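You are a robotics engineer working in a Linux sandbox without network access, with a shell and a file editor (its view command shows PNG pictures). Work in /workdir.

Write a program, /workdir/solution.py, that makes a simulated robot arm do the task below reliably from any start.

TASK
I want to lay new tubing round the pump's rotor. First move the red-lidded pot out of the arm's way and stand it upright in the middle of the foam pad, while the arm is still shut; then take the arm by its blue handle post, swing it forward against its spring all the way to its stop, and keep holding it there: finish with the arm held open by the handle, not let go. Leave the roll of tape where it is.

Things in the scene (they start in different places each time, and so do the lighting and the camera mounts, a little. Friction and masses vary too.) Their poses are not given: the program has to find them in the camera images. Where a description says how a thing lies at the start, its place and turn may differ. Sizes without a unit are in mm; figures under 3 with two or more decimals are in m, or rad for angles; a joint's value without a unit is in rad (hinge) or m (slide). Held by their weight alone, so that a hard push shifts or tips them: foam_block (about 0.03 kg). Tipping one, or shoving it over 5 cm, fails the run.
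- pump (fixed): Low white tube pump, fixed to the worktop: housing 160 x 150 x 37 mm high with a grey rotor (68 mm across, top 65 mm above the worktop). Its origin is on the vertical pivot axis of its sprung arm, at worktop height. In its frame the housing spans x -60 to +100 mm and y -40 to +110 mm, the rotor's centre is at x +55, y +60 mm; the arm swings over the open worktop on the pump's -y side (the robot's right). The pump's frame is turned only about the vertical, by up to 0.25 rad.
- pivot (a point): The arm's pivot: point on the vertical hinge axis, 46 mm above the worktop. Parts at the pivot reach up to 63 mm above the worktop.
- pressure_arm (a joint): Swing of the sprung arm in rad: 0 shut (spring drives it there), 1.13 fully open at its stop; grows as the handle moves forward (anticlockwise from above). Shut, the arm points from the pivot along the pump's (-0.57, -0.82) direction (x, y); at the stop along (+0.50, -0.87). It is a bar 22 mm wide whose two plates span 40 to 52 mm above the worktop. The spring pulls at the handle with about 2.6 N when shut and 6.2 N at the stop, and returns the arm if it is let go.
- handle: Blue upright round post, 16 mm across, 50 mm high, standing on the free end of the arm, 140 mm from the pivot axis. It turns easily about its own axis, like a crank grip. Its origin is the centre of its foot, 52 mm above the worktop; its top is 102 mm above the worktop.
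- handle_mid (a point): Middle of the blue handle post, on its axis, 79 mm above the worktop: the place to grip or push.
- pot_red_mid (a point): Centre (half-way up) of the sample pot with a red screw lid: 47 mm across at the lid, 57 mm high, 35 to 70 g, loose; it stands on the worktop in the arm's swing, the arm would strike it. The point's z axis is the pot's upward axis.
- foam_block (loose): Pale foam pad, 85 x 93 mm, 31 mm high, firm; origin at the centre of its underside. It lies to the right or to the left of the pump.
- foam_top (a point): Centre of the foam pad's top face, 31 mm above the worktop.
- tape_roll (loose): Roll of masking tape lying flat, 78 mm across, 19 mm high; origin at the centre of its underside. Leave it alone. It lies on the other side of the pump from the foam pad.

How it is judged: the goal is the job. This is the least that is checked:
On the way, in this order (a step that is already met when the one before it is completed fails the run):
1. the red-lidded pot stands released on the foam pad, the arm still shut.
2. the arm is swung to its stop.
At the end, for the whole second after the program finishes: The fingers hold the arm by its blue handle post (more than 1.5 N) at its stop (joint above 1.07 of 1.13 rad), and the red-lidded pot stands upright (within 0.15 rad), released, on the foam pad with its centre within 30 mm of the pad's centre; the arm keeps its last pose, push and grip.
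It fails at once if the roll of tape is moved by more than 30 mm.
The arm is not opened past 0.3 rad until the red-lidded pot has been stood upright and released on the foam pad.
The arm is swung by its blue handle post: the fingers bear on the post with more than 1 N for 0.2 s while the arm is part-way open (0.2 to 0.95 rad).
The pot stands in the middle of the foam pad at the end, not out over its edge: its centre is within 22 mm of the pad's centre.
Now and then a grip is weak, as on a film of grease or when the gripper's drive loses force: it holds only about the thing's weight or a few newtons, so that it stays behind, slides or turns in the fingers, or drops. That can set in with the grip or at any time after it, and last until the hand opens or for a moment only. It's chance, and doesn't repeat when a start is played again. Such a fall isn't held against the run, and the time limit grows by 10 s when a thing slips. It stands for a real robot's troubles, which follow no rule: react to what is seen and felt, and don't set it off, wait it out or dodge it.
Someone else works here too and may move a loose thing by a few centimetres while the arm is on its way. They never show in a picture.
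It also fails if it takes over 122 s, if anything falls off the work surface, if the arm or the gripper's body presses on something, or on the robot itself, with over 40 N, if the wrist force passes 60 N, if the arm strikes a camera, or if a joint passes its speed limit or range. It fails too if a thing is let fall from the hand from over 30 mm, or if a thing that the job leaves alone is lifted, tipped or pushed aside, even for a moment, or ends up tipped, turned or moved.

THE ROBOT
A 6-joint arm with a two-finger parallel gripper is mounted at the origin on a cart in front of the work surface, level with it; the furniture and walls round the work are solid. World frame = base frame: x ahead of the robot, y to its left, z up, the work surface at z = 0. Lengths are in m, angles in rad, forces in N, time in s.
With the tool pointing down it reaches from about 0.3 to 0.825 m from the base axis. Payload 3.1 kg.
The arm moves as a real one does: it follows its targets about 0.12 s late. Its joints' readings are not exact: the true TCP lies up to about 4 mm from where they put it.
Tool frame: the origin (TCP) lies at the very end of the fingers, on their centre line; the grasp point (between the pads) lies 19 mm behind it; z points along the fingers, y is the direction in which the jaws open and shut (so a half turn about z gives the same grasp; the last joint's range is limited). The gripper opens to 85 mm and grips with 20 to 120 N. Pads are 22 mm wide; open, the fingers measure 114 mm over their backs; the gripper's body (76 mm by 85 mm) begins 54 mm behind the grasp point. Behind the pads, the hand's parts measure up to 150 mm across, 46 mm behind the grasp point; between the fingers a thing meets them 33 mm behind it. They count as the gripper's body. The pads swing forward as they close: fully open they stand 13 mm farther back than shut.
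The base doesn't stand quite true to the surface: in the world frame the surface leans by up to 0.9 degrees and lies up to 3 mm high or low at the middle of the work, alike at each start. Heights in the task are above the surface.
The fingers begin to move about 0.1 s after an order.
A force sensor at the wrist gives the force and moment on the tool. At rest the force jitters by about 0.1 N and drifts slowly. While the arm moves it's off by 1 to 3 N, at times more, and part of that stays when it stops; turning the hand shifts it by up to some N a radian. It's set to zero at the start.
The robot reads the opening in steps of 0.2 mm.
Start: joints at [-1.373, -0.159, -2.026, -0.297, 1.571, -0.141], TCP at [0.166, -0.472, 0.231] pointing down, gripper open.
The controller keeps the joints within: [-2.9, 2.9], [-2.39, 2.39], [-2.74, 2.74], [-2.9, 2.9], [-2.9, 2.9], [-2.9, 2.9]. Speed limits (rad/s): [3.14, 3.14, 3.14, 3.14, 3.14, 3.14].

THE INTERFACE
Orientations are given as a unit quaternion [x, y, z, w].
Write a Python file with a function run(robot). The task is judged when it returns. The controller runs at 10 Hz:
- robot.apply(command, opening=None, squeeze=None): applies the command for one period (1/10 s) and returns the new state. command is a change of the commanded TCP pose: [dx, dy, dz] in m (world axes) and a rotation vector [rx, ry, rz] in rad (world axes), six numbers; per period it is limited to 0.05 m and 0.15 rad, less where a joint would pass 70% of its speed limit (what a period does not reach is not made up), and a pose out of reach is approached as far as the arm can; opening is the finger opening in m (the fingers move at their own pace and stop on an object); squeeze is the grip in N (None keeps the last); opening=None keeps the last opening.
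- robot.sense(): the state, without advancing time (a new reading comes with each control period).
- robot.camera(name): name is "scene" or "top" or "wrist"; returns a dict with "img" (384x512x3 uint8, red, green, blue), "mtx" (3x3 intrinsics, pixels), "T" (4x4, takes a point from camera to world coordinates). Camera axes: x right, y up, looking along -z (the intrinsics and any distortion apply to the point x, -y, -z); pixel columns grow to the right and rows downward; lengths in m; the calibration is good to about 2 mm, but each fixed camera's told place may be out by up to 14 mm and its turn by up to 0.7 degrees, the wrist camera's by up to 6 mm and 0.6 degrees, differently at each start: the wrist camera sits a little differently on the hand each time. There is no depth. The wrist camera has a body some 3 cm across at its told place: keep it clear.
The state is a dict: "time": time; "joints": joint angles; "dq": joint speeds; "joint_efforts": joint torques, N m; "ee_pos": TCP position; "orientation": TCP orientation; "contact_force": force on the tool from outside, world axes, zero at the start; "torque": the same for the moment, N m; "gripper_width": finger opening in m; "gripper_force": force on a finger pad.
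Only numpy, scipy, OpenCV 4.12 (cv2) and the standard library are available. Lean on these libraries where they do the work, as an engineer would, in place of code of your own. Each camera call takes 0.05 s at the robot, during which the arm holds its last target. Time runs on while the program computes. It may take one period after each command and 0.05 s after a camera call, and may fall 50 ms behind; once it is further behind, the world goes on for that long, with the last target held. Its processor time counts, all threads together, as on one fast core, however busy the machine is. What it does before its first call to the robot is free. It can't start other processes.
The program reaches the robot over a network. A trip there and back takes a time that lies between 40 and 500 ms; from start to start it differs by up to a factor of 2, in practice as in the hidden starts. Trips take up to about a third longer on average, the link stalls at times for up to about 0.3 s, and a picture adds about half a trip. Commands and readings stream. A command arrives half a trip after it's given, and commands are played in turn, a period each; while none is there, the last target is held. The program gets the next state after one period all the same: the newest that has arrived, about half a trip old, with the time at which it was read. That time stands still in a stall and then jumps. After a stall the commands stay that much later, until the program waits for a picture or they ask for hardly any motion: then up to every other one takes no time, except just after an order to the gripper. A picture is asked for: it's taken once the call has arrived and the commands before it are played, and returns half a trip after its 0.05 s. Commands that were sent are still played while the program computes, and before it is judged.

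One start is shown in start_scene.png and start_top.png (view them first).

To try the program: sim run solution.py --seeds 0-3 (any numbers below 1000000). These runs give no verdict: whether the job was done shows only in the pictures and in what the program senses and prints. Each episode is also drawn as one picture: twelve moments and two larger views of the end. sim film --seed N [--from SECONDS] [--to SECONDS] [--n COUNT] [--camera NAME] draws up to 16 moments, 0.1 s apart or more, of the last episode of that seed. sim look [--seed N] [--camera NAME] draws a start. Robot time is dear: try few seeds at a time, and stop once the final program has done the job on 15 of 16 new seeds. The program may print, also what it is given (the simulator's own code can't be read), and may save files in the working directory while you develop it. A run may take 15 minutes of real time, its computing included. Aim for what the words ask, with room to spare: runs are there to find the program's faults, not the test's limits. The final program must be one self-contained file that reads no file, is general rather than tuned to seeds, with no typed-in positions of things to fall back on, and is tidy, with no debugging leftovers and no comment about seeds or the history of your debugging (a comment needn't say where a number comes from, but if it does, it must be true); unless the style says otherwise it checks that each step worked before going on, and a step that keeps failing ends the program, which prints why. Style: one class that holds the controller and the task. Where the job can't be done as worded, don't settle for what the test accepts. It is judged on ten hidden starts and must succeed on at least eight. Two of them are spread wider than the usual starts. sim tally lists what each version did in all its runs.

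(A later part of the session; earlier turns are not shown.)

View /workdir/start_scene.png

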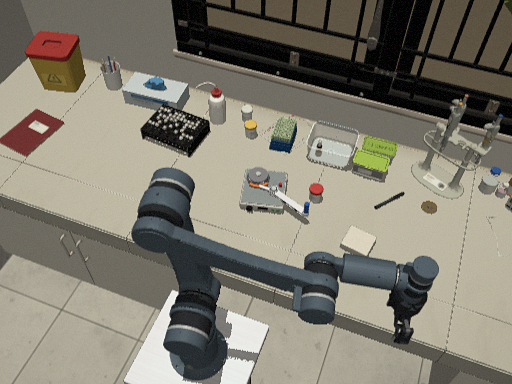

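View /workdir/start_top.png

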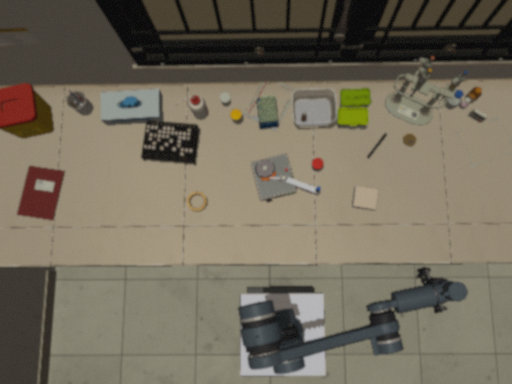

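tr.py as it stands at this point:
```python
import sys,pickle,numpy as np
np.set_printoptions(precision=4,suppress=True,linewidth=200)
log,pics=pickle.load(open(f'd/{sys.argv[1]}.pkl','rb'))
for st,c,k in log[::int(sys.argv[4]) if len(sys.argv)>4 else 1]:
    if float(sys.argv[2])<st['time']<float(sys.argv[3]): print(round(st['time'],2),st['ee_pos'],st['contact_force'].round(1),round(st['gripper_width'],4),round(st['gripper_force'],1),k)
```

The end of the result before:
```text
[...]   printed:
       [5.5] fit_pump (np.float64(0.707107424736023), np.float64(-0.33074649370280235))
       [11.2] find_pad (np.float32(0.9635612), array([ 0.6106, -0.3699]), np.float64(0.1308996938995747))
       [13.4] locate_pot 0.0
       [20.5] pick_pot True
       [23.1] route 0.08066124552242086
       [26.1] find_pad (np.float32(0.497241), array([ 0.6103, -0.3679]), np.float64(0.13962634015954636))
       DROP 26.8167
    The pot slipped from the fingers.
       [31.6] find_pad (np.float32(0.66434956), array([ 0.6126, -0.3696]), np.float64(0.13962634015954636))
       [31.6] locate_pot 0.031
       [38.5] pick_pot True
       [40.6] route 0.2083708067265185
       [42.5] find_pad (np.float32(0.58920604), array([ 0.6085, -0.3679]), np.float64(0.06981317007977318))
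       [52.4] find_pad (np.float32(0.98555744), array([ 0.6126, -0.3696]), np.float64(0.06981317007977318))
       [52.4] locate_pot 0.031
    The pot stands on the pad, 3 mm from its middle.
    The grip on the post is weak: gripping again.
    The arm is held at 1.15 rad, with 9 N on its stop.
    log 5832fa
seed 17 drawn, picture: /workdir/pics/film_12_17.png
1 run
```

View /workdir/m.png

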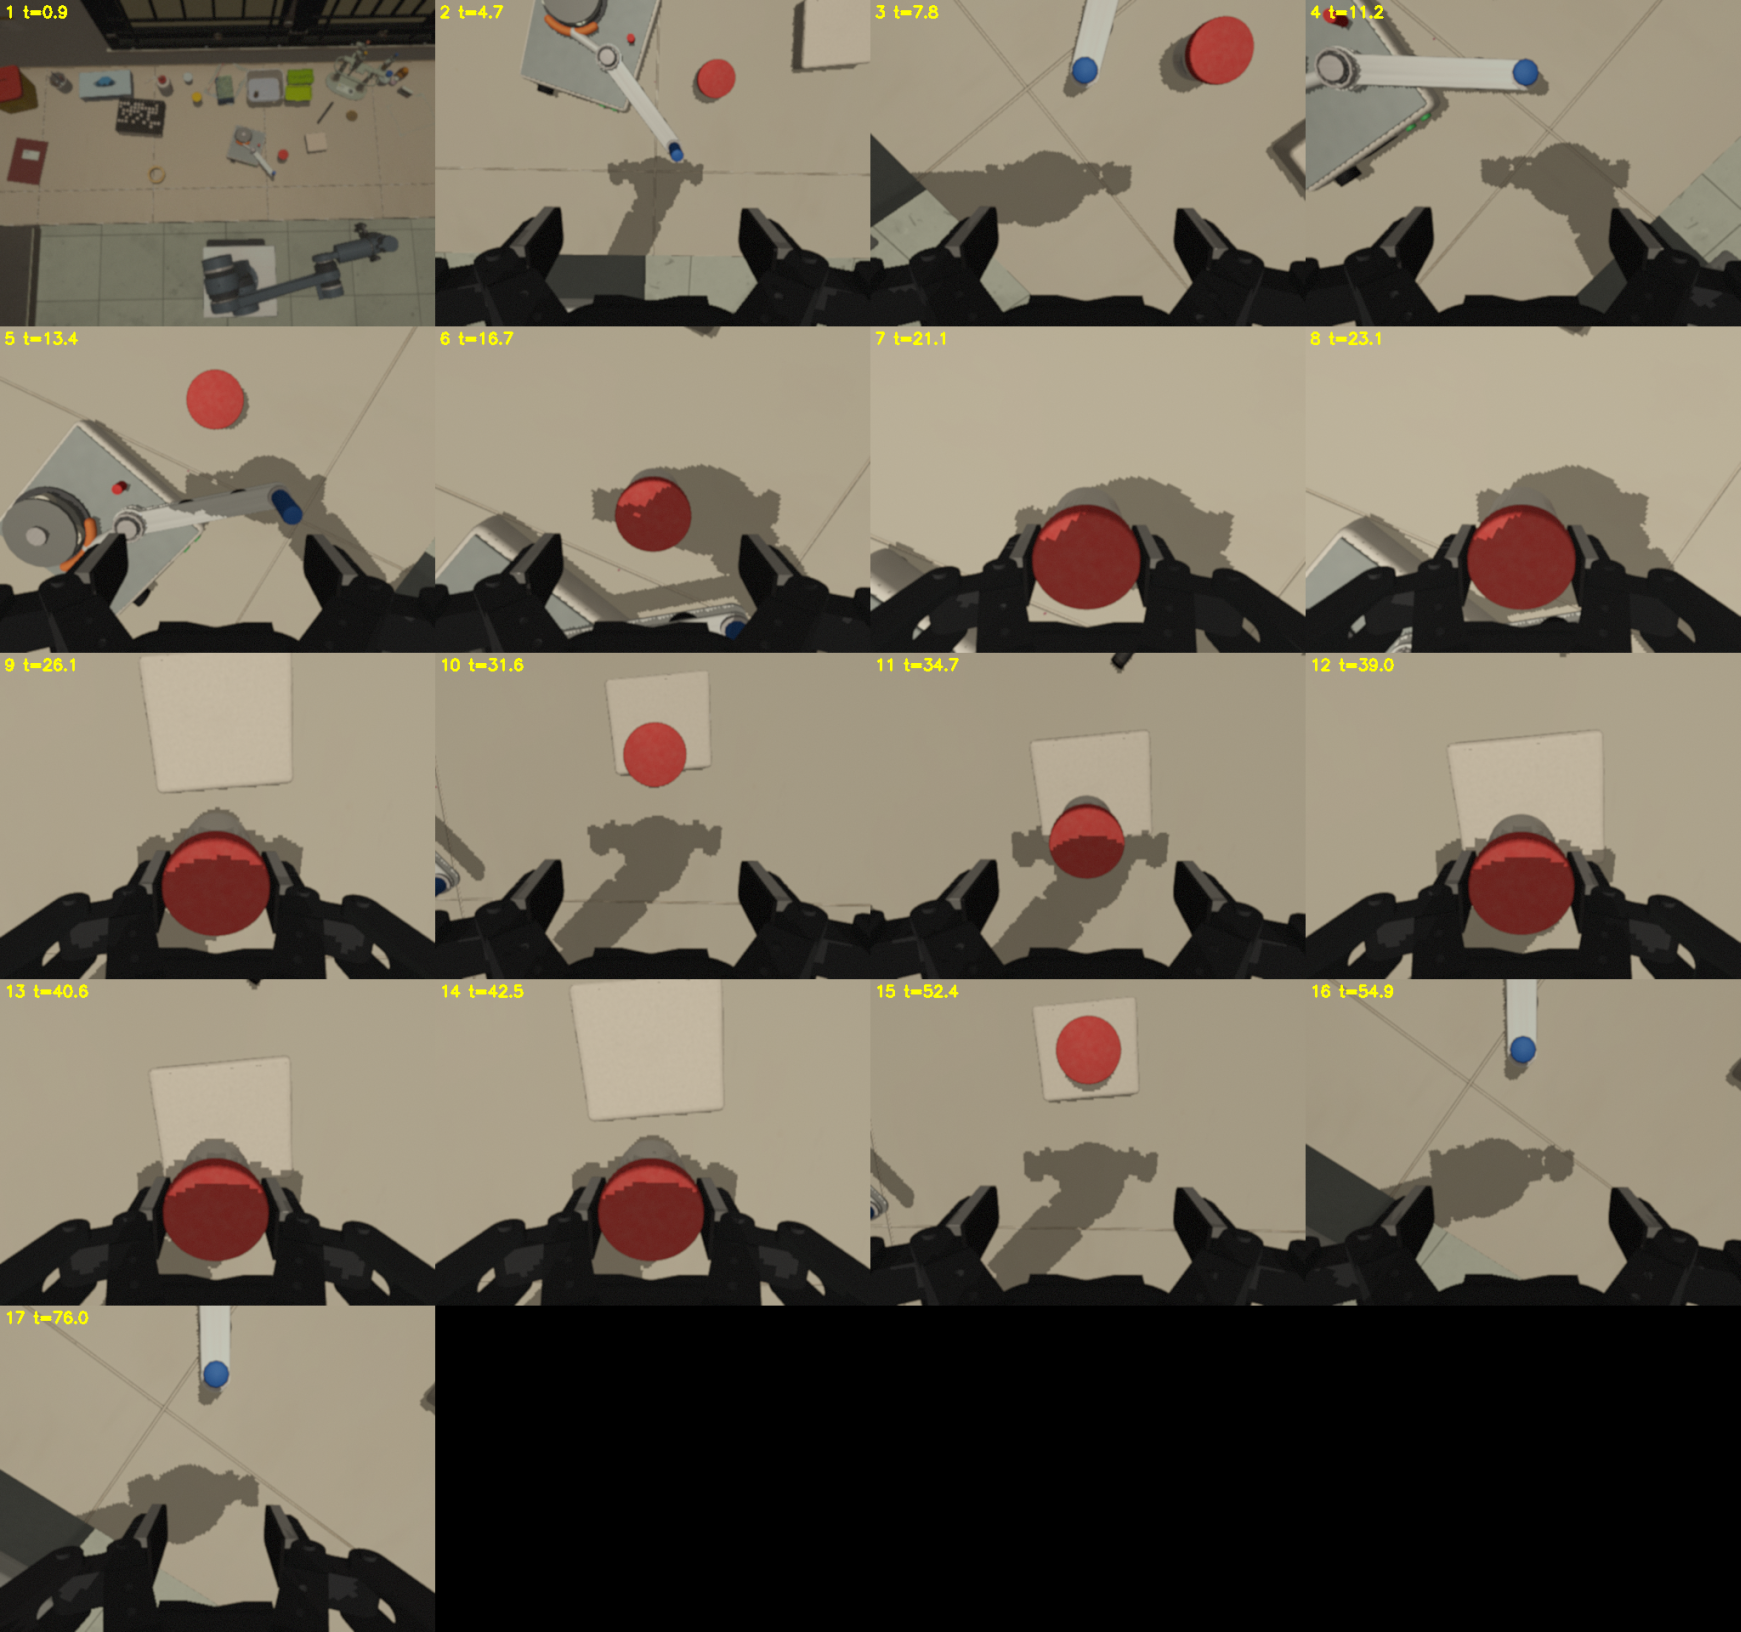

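```bash
cd /workdir; python3 tr.py 5832fa 63.5 70
```

```text
63.61 [ 0.499  -0.1943  0.0639] [-4.   0.8  6.7] 0.0149 45.7 {}
63.71 [ 0.5008 -0.1954  0.0639] [-4.   0.9  6.7] 0.0149 45.7 {}
63.8 [ 0.5024 -0.1964  0.0639] [-3.6  0.9  6. ] 0.0149 45.7 {}
63.91 [ 0.5043 -0.1976  0.0639] [-3.9  1.1  6.4] 0.0149 45.7 {}
64.0 [ 0.5059 -0.1985  0.0638] [-4.1  1.1  5.9] 0.0149 45.7 {}
64.07 [ 0.5071 -0.1991  0.0638] [-3.9  1.2  5.5] 0.0149 45.7 {}
64.19 [ 0.5093 -0.2003  0.0638] [-3.7  1.3  5.7] 0.0149 45.7 {}
64.32 [ 0.5116 -0.2015  0.0638] [-4.2  1.2  5.2] 0.0149 45.7 {}
64.42 [ 0.5133 -0.2023  0.0638] [-4.2  1.6  5.8] 0.0149 45.7 {}
64.45 [ 0.5139 -0.2026  0.0638] [-4.   1.6  5.6] 0.0149 45.7 {}
64.55 [ 0.5158 -0.2035  0.0637] [-3.9  1.4  5.4] 0.0149 45.7 {}
64.69 [ 0.5184 -0.2047  0.0637] [-3.9  1.1  5.6] 0.0149 45.7 {}
64.72 [ 0.5189 -0.2049  0.0637] [-4.2  1.1  5.6] 0.0149 45.7 {}
64.81 [ 0.5206 -0.2056  0.0637] [-4.2  1.4  5.5] 0.0149 45.7 {}
64.92 [ 0.5226 -0.2064  0.0637] [-4.3  1.2  5.5] 0.0149 45.7 {}
65.1 [ 0.5261 -0.2078  0.0636] [-4.   1.9  5.3] 0.0149 45.6 {}
65.22 [ 0.5284 -0.2086  0.0636] [-4.   2.5  5.2] 0.0149 45.6 {}
65.32 [ 0.5304 -0.2093  0.0636] [-4.   2.1  5.2] 0.0149 45.6 {}
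65.42 [ 0.5323 -0.2099  0.0635] [-4.   2.3  4.8] 0.0149 45.5 {}
65.52 [ 0.5343 -0.2106  0.0635] [-4.   3.6  5. ] 0.0149 45.6 {}
65.58 [ 0.5354 -0.2109  0.0635] [-4.   4.   5.3] 0.0149 45.6 {}
65.67 [ 0.5374 -0.2115  0.0635] [-4.3  3.9  5.1] 0.0149 45.6 {}
65.81 [ 0.54   -0.2122  0.0635] [-4.   4.2  5. ] 0.0149 45.6 {}
65.92 [ 0.5422 -0.2127  0.0635] [-3.8  4.3  4.8] 0.0149 45.6 {}
66.01 [ 0.544  -0.2131  0.0635] [-3.8  4.3  4.8] 0.0149 45.6 {}
66.11 [ 0.546  -0.2136  0.0634] [-4.   4.6  4.6] 0.0149 45.6 {}
66.2 [ 0.5478 -0.2139  0.0634] [-4.3  4.5  4.9] 0.0149 45.6 {}
66.32 [ 0.5502 -0.2144  0.0634] [-4.6  4.4  4.7] 0.0149 45.6 {}
66.42 [ 0.5522 -0.2147  0.0634] [-4.8  4.7  4.5] 0.0149 45.6 {}
66.42 [ 0.5524 -0.2147  0.0634] [-4.9  4.6  4.5] 0.0149 45.6 {}
66.53 [ 0.5544 -0.215   0.0633] [-4.3  5.   4.6] 0.0149 45.6 {}
66.67 [ 0.5573 -0.2154  0.0633] [-4.6  5.1  4.6] 0.0149 45.6 {}
66.76 [ 0.5592 -0.2157  0.0633] [-4.9  5.   4.6] 0.0149 45.5 {}
66.92 [ 0.5624 -0.216   0.0633] [-5.2  4.9  4.3] 0.0149 45.5 {}
66.99 [ 0.5639 -0.2161  0.0633] [-5.6  4.8  4.3] 0.0149 45.5 {'opening': 0.039892000000000004}
67.09 [ 0.566  -0.2162  0.0633] [-5.5  4.8  4. ] 0.0149 45.5 {}
67.22 [ 0.5685 -0.2164  0.0632] [-5.7  4.8  4.2] 0.0149 45.5 {}
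67.28 [ 0.5699 -0.2164  0.0632] [-5.4  4.6  4.1] 0.0149 45.5 {}
67.38 [ 0.5719 -0.2165  0.0632] [-5.5  4.8  4.2] 0.0149 45.5 {}
67.51 [ 0.5718 -0.2191  0.0629] [-6.3 -0.3  0.9] 0.0245 2.9 {}
67.61 [ 0.5702 -0.2214  0.0617] [-5.5  0.1 -2.9] 0.039 2.5 {}
67.7 [ 0.5692 -0.224   0.0616] [-5.4 -1.2 -1.9] 0.0399 2.5 {'opening': 0.0, 'squeeze': 40.0}
67.71 [ 0.5692 -0.224   0.0616] [-5.4 -1.4 -2.5] 0.0399 2.5 {}
67.81 [ 0.5694 -0.2234  0.0616] [-4.7  0.2 -2.1] 0.0399 2.5 {}
67.98 [ 0.5693 -0.2236  0.0616] [-5.1 -0.5 -2.3] 0.0399 2.6 {}
68.03 [ 0.5693 -0.2236  0.0616] [-5.3 -0.1 -2.2] 0.0399 2.5 {}
68.12 [ 0.5693 -0.2236  0.0616] [-5.2 -0.4 -2.2] 0.0399 2.6 {}
68.31 [ 0.5704 -0.2243  0.0632] [-4.4 -1.7  4. ] 0.0155 12.8 {}
68.41 [ 0.5705 -0.2243  0.0632] [-5.7 -0.8  4.9] 0.0149 45.3 {}
68.52 [ 0.5705 -0.2243  0.0632] [-5.4 -0.8  4.6] 0.0149 45.3 {}
68.6 [ 0.5705 -0.2243  0.0632] [-5.5 -0.6  4.4] 0.0149 45.3 {}
68.7 [ 0.5705 -0.2243  0.0632] [-5.7 -0.5  4.6] 0.0149 45.3 {}
68.76 [ 0.5699 -0.2242  0.0632] [-5.4 -2.4  5.6] 0.0149 45.3 {}
68.88 [ 0.5657 -0.224   0.0632] [-5.1 -4.7  6. ] 0.0149 45.4 {}
68.98 [ 0.5618 -0.2237  0.0633] [-5.3 -4.7  6.5] 0.0149 45.4 {}
69.07 [ 0.5585 -0.2233  0.0633] [-5.7 -5.1  6. ] 0.0149 45.3 {}
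69.21 [ 0.5528 -0.2226  0.0634] [-5.4 -5.2  5.7] 0.0149 45.3 {}
69.27 [ 0.5505 -0.2222  0.0634] [-5.6 -5.7  5.5] 0.0149 45.3 {}
69.35 [ 0.5472 -0.2216  0.0634] [-6.  -5.8  5.1] 0.0149 45.2 {}
69.5 [ 0.5412 -0.2203  0.0635] [-5.8 -5.4  5.1] 0.0149 45.2 {}
69.62 [ 0.5363 -0.2191  0.0636] [-5.9 -6.5  4.9] 0.0149 45.1 {}
69.7 [ 0.5334 -0.2183  0.0636] [-6.1 -6.8  4.8] 0.0149 45.1 {}
69.8 [ 0.5295 -0.2171  0.0637] [-6.1 -6.7  4.3] 0.0149 45.1 {}
69.89 [ 0.526  -0.2159  0.0637] [-7.  -6.9  4.5] 0.0149 45.1 {}
69.97 [ 0.5229 -0.2148  0.0637] [-6.6 -7.3  3.8] 0.0149 45.1 {}
```

```bash
cd /workdir; cat > t7.py <<'E'
import sys,pickle,numpy as np
np.set_printoptions(precision=4,suppress=True,linewidth=200)
log,pics=pickle.load(open(f'd/{sys.argv[1]}.pkl','rb'))
cmd=np.array([0.166,-0.472,0.231])+np.cumsum([c[:3] for s,c,k in log],0)
for i,(st,c,k) in enumerate(log):
    if float(sys.argv[2])<st['time']<float(sys.argv[3]) and i%4==0: print(round(st['time'],2),st['ee_pos'],((cmd[i-5]-st['ee_pos'])*1e3).round(1),st['contact_force'].round(1),st['torque'].round(2),st['joints'][:3],st['joint_efforts'][:3].round(1),round(st['gripper_width'],4))
E
python3 t7.py 5832fa 57 69; python3 t7.py 5832fa 86 98
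```

```text
57.18 [ 0.4647 -0.1609  0.123 ] [-2.  -0.1 -5.2] [-0.8 -0.3 -0.1] [ 0.02 -0.   -0.02] [-0.4758 -0.0117 -2.2393] [-4.1 -7.4 13.3] 0.0499
57.6 [ 0.4636 -0.1609  0.1058] [-0.8 -0.1 -3.7] [-0.2 -0.2 -0.2] [ 0.01  0.   -0.01] [-0.4769  0.0269 -2.2604] [-4.1 -8.1  9.1] 0.0499
58.0 [ 0.4631 -0.1607  0.0896] [-0.3 -0.4 -3.2] [-0.1 -0.3 -0.4] [ 0.02  0.01 -0.01] [-0.4769  0.0681 -2.278 ] [-4.  -8.5  8.5] 0.0499
58.42 [ 0.463  -0.1606  0.0728] [-0.2 -0.4 -2.1] [-0.5 -0.3 -0.4] [ 0.01 -0.   -0.01] [-0.4768  0.1154 -2.2927] [-3.9 -8.9  8. ] 0.0499
58.82 [ 0.463  -0.1606  0.0652] [-0.2 -0.4 -0.4] [-0.4 -0.2 -0.2] [ 0.01  0.01 -0.02] [-0.4769  0.138  -2.2985] [-3.8 -9.3  7.7] 0.0499
59.18 [ 0.4629 -0.1607  0.0651] [-0.2 -0.3 -0.3] [-0.4  0.1 -0.2] [ 0.01 -0.01  0.  ] [-0.4768  0.1382 -2.2986] [-3.7 -9.3  7.7] 0.0499
59.59 [ 0.463  -0.1606  0.0651] [ 0.3 -0.4  0.5] [-0.5 -0.3 -0.3] [ 0.    0.01 -0.01] [-0.4769  0.1382 -2.2986] [ -4.8 -16.   14.2] 0.0499
60.01 [ 0.4625 -0.1603  0.0645] [ 0.8 -0.7  1. ] [-0.4 -0.4  0. ] [ 0.02  0.01 -0.01] [-0.4776  0.1382 -2.2986] [ -4.1 -21.4  19.5] 0.0499
60.41 [ 0.4626 -0.1607  0.0646] [ 0.7 -0.3  0.9] [ 1.  -1.3 -1.7] [-0.08 -0.14 -0.01] [-0.4781  0.1384 -2.2979] [ -4.1 -26.8  22.8] 0.0149
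60.82 [ 0.4626 -0.1607  0.0648] [ 0.7 -0.3  0.8] [ 1.5 -1.6 -6.5] [-0.13 -0.26 -0.02] [-0.4782  0.138  -2.2974] [ -4.1 -30.5  24. ] 0.0149
61.14 [ 0.4626 -0.1607  0.0648] [ 1.  -0.6  0.7] [ 1.4 -1.8 -9.2] [-0.14 -0.25 -0.02] [-0.4783  0.1377 -2.2972] [ -4.3 -30.7  25.6] 0.0149
61.58 [ 0.4654 -0.1641  0.065 ] [ 1.8 -1.9  0.3] [ -3.7   1.2 -18.3] [0.35 0.74 0.  ] [-0.4818  0.1468 -2.2855] [ -4.2 -17.1  33.6] 0.0149
62.0 [ 0.472  -0.1717  0.0649] [ 0.6 -0.7 -0.2] [ -3.8   1.2 -17.5] [0.42 0.82 0.  ] [-0.4885  0.1699 -2.2598] [ -4.1 -17.7  33.6] 0.0149
62.39 [ 0.4785 -0.1781  0.0647] [-0.  -0.3 -1.2] [ -4.2   0.  -13.7] [0.39 1.01 0.01] [-0.4937  0.1912 -2.2362] [ -3.8 -16.7  31.7] 0.0149
62.82 [ 0.4857 -0.1846  0.0644] [-1.1  0.4 -2. ] [-4.2  0.2 -6. ] [ 0.39  1.06 -0.01] [-0.4986  0.2143 -2.2097] [ -3.8 -14.3  28. ] 0.0149
63.18 [ 0.492  -0.1895  0.0641] [-0.8  0.1 -2.4] [-4.6  0.3  2.4] [ 0.42  1.08 -0.02] [-0.5013  0.2336 -2.1863] [ -3.8 -11.3  23.7] 0.0149
63.61 [ 0.499  -0.1943  0.0639] [-1.1  0.  -2.4] [-4.   0.8  6.7] [ 0.46  1.04 -0.01] [-0.503   0.2541 -2.1597] [ -3.9 -10.   21.6] 0.0149
64.0 [ 0.5059 -0.1985  0.0638] [-0.8 -0.3 -2.2] [-4.1  1.1  5.9] [ 0.58  1.   -0.01] [-0.5037  0.2731 -2.1337] [ -4.3 -10.7  21.9] 0.0149
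64.42 [ 0.5133 -0.2023  0.0638] [-0.9 -0.5 -1.8] [-4.2  1.6  5.8] [ 0.56  0.99 -0.02] [-0.5033  0.2929 -2.1054] [ -4.1 -11.3  22.4] 0.0149
64.72 [ 0.5189 -0.2049  0.0637] [ 1.2 -1.6 -1.5] [-4.2  1.1  5.6] [ 0.56  1.01 -0.02] [-0.5025  0.3073 -2.0849] [ -3.2 -11.7  22.5] 0.0149
65.22 [ 0.5284 -0.2086  0.0636] [-0.6 -1.  -1.2] [-4.   2.5  5.2] [0.61 1.02 0.01] [-0.5015  0.3312 -2.0502] [ -0.  -12.3  22.8] 0.0149
65.58 [ 0.5354 -0.2109  0.0635] [ 0.3 -1.3 -0.8] [-4.   4.   5.3] [ 0.96  1.   -0.01] [-0.5012  0.3482 -2.0252] [  3.6 -12.9  23.4] 0.0149
66.01 [ 0.544  -0.2131  0.0635] [-0.1 -1.3 -0.6] [-3.8  4.3  4.8] [0.96 1.06 0.  ] [-0.4974  0.3686 -1.9946] [  2.3 -13.6  23.9] 0.0149
66.42 [ 0.5522 -0.2147  0.0634] [-0.1 -1.4 -0.3] [-4.8  4.7  4.5] [ 0.99  1.11 -0.01] [-0.4932  0.3877 -1.9659] [  2.2 -14.2  24.4] 0.0149
66.76 [ 0.5592 -0.2157  0.0633] [ 1.2 -1.5 -0.1] [-4.9  5.   4.6] [1.   1.18 0.01] [-0.489   0.4034 -1.9418] [  2.2 -14.7  24.8] 0.0149
67.22 [ 0.5685 -0.2164  0.0632] [ 0.3 -1.4  0.2] [-5.7  4.8  4.2] [ 0.98  1.27 -0.01] [-0.4828  0.4242 -1.9099] [  2.3 -15.3  25.2] 0.0149
67.61 [ 0.5702 -0.2214  0.0617] [2.8 3.6 1.7] [-5.5  0.1 -2.9] [ 0.2   0.9  -0.01] [-0.4858  0.4358 -1.895 ] [  2.9 -18.9  26.4] 0.039
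67.98 [ 0.5693 -0.2236  0.0616] [3.7 5.7 1.9] [-5.1 -0.5 -2.3] [-0.02  0.91  0.04] [-0.4895  0.4361 -1.8948] [  2.9 -18.3  26.6] 0.0399
68.41 [ 0.5705 -0.2243  0.0632] [2.5 6.4 0.3] [-5.7 -0.8  4.9] [0.02 1.18 0.04] [-0.4896  0.4355 -1.8924] [  2.9 -18.3  23.5] 0.0149
68.76 [ 0.5699 -0.2242  0.0632] [-2.9  6.6  0.4] [-5.4 -2.4  5.6] [-0.23  1.12  0.06] [-0.4898  0.4341 -1.8944] [ -3.3 -35.2   7.5] 0.0149
86.19 [ 0.5058 -0.1974  0.0659] [ 2.9 -3.5  1.5] [ -2.    5.4 -19.5] [ 1.12  0.31 -0.01] [-0.5028  0.2667 -2.1255] [ -7.  -21.3  35.1] 0.0149
86.6 [ 0.5139 -0.2016  0.0658] [ 2.4 -3.   0.7] [ -2.    6.4 -16.6] [ 1.34  0.36 -0.02] [-0.5027  0.2885 -2.0974] [ -6.4 -21.   34.3] 0.0149
87.02 [ 0.5226 -0.2057  0.0655] [ 1.5 -2.2 -0.3] [ -0.8  10.6 -13. ] [ 2.14  0.27 -0.  ] [-0.5021  0.3115 -2.0682] [ -4.  -20.1  33. ] 0.0149
87.38 [ 0.5303 -0.2087  0.0653] [ 1.7 -1.9 -1.1] [-0.3 14.5 -9.4] [ 2.86  0.25 -0.01] [-0.5006  0.3311 -2.0425] [ -2.7 -19.4  32.1] 0.0149
87.81 [ 0.5393 -0.2114  0.0652] [ 0.9 -1.  -1.7] [-1.8 13.6 -6.4] [ 2.77  0.52 -0.02] [-0.497   0.353  -2.0125] [ -2.3 -18.9  31.3] 0.0149
88.21 [ 0.5476 -0.2132  0.0651] [ 0.9 -0.1 -2.1] [-2.8 12.6 -5.3] [2.52 0.81 0.  ] [-0.4928  0.3727 -1.9847] [ -1.5 -18.8  31. ] 0.0149
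88.59 [ 0.5554 -0.2145  0.065 ] [ 1.3  0.5 -2.3] [-4.3 11.  -4.7] [ 2.3   1.02 -0.01] [-0.4882  0.3907 -1.9584] [ -0.8 -19.   30.8] 0.0149
89.01 [ 0.5639 -0.2153  0.0649] [ 1.1  1.2 -2.4] [-4.9  9.6 -3.8] [ 2.06  1.17 -0.  ] [-0.4827  0.4097 -1.9301] [ -0.1 -19.3  30.8] 0.0149
89.39 [ 0.5716 -0.2157  0.0648] [ 1.5  1.7 -2.4] [-5.7  8.6 -3.6] [1.86 1.32 0.  ] [-0.4771  0.4267 -1.9044] [  0.5 -19.6  30.8] 0.0149
89.81 [ 0.58   -0.2156  0.0648] [ 1.3  2.3 -2.4] [-5.9  7.5 -3.5] [ 1.67  1.44 -0.01] [-0.4707  0.4445 -1.877 ] [  1.  -20.   30.8] 0.0149
90.17 [ 0.5869 -0.2151  0.0647] [ 1.5  2.7 -2.4] [-6.7  6.4 -3.8] [ 1.51  1.53 -0.02] [-0.4649  0.4591 -1.8544] [  1.5 -20.4  30.9] 0.0149
90.6 [ 0.5924 -0.2145  0.0647] [ 0.6  3.1 -2.4] [-7.   5.6 -4.1] [ 1.31  1.57 -0.02] [-0.4599  0.4707 -1.8363] [  2.  -20.8  30.9] 0.0149
90.98 [ 0.5956 -0.2141  0.0647] [ 0.4  3.4 -2.5] [-7.   4.6 -3.9] [ 1.24  1.58 -0.02] [-0.4567  0.4773 -1.826 ] [  2.3 -20.9  30.8] 0.0149
91.38 [ 0.5978 -0.2137  0.0647] [ 0.2  3.7 -2.5] [-7.1  4.3 -3.8] [ 1.14  1.57 -0.01] [-0.4545  0.4816 -1.8192] [  2.6 -21.   30.8] 0.0149
91.81 [ 0.5993 -0.2134  0.0646] [-0.   3.9 -2.5] [-7.   3.6 -4. ] [ 1.02  1.58 -0.02] [-0.4529  0.4847 -1.8144] [  3.  -21.1  30.7] 0.0149
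92.21 [ 0.6001 -0.2133  0.0646] [-0.1  4.1 -2.6] [-7.2  3.3 -4.1] [ 0.97  1.57 -0.02] [-0.4519  0.4865 -1.8117] [  3.1 -21.1  30.6] 0.0149
92.58 [ 0.6009 -0.2131  0.0647] [-0.1  4.3 -2.7] [-7.   2.9 -3.9] [ 0.9   1.59 -0.04] [-0.4512  0.4879 -1.8096] [  3.3 -21.1  30.5] 0.0149
93.02 [ 0.6017 -0.213   0.0647] [-0.1  4.4 -2.7] [-6.9  2.7 -3.9] [ 0.81  1.58 -0.03] [-0.4504  0.4896 -1.8071] [  3.5 -21.1  30.4] 0.0149
93.39 [ 0.6024 -0.2128  0.0646] [-0.1  4.6 -2.8] [-7.   2.5 -3.6] [ 0.84  1.58 -0.03] [-0.4495  0.491  -1.805 ] [  3.5 -21.1  30.4] 0.0149
93.78 [ 0.6031 -0.2126  0.0646] [-0.   4.7 -2.8] [-7.2  2.4 -3.7] [ 0.78  1.57 -0.02] [-0.4487  0.4924 -1.8028] [  3.6 -21.1  30.3] 0.0149
94.16 [ 0.6038 -0.2125  0.0646] [ 0.   4.8 -2.8] [-6.8  2.2 -3.8] [ 0.75  1.6  -0.04] [-0.448   0.4939 -1.8006] [  3.7 -21.1  30.2] 0.0149
94.61 [ 0.6045 -0.2124  0.0646] [ 0.1  4.9 -2.9] [-8.4  2.8 -2.7] [ 0.87  1.86 -0.03] [-0.447   0.4954 -1.7981] [  3.7 -20.8  30.5] 0.0149
94.98 [ 0.6048 -0.2124  0.0645] [ 0.6  5.2 -2.9] [-12.3   4.4  -0.1] [ 1.18  2.52 -0.05] [-0.4461  0.4964 -1.7965] [  3.6 -20.   31.1] 0.0149
95.4 [ 0.6051 -0.2125  0.0645] [ 1.   5.6 -2.8] [-15.9   5.5   2.4] [ 1.5   3.15 -0.05] [-0.445   0.4973 -1.7947] [  3.5 -19.3  31.9] 0.0149
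95.72 [ 0.6051 -0.2124  0.0644] [ 0.9  6.  -2.8] [-16.2   5.    2.6] [ 1.47  3.17 -0.06] [-0.4445  0.4975 -1.7945] [  3.7 -19.8  31.3] 0.0149
```

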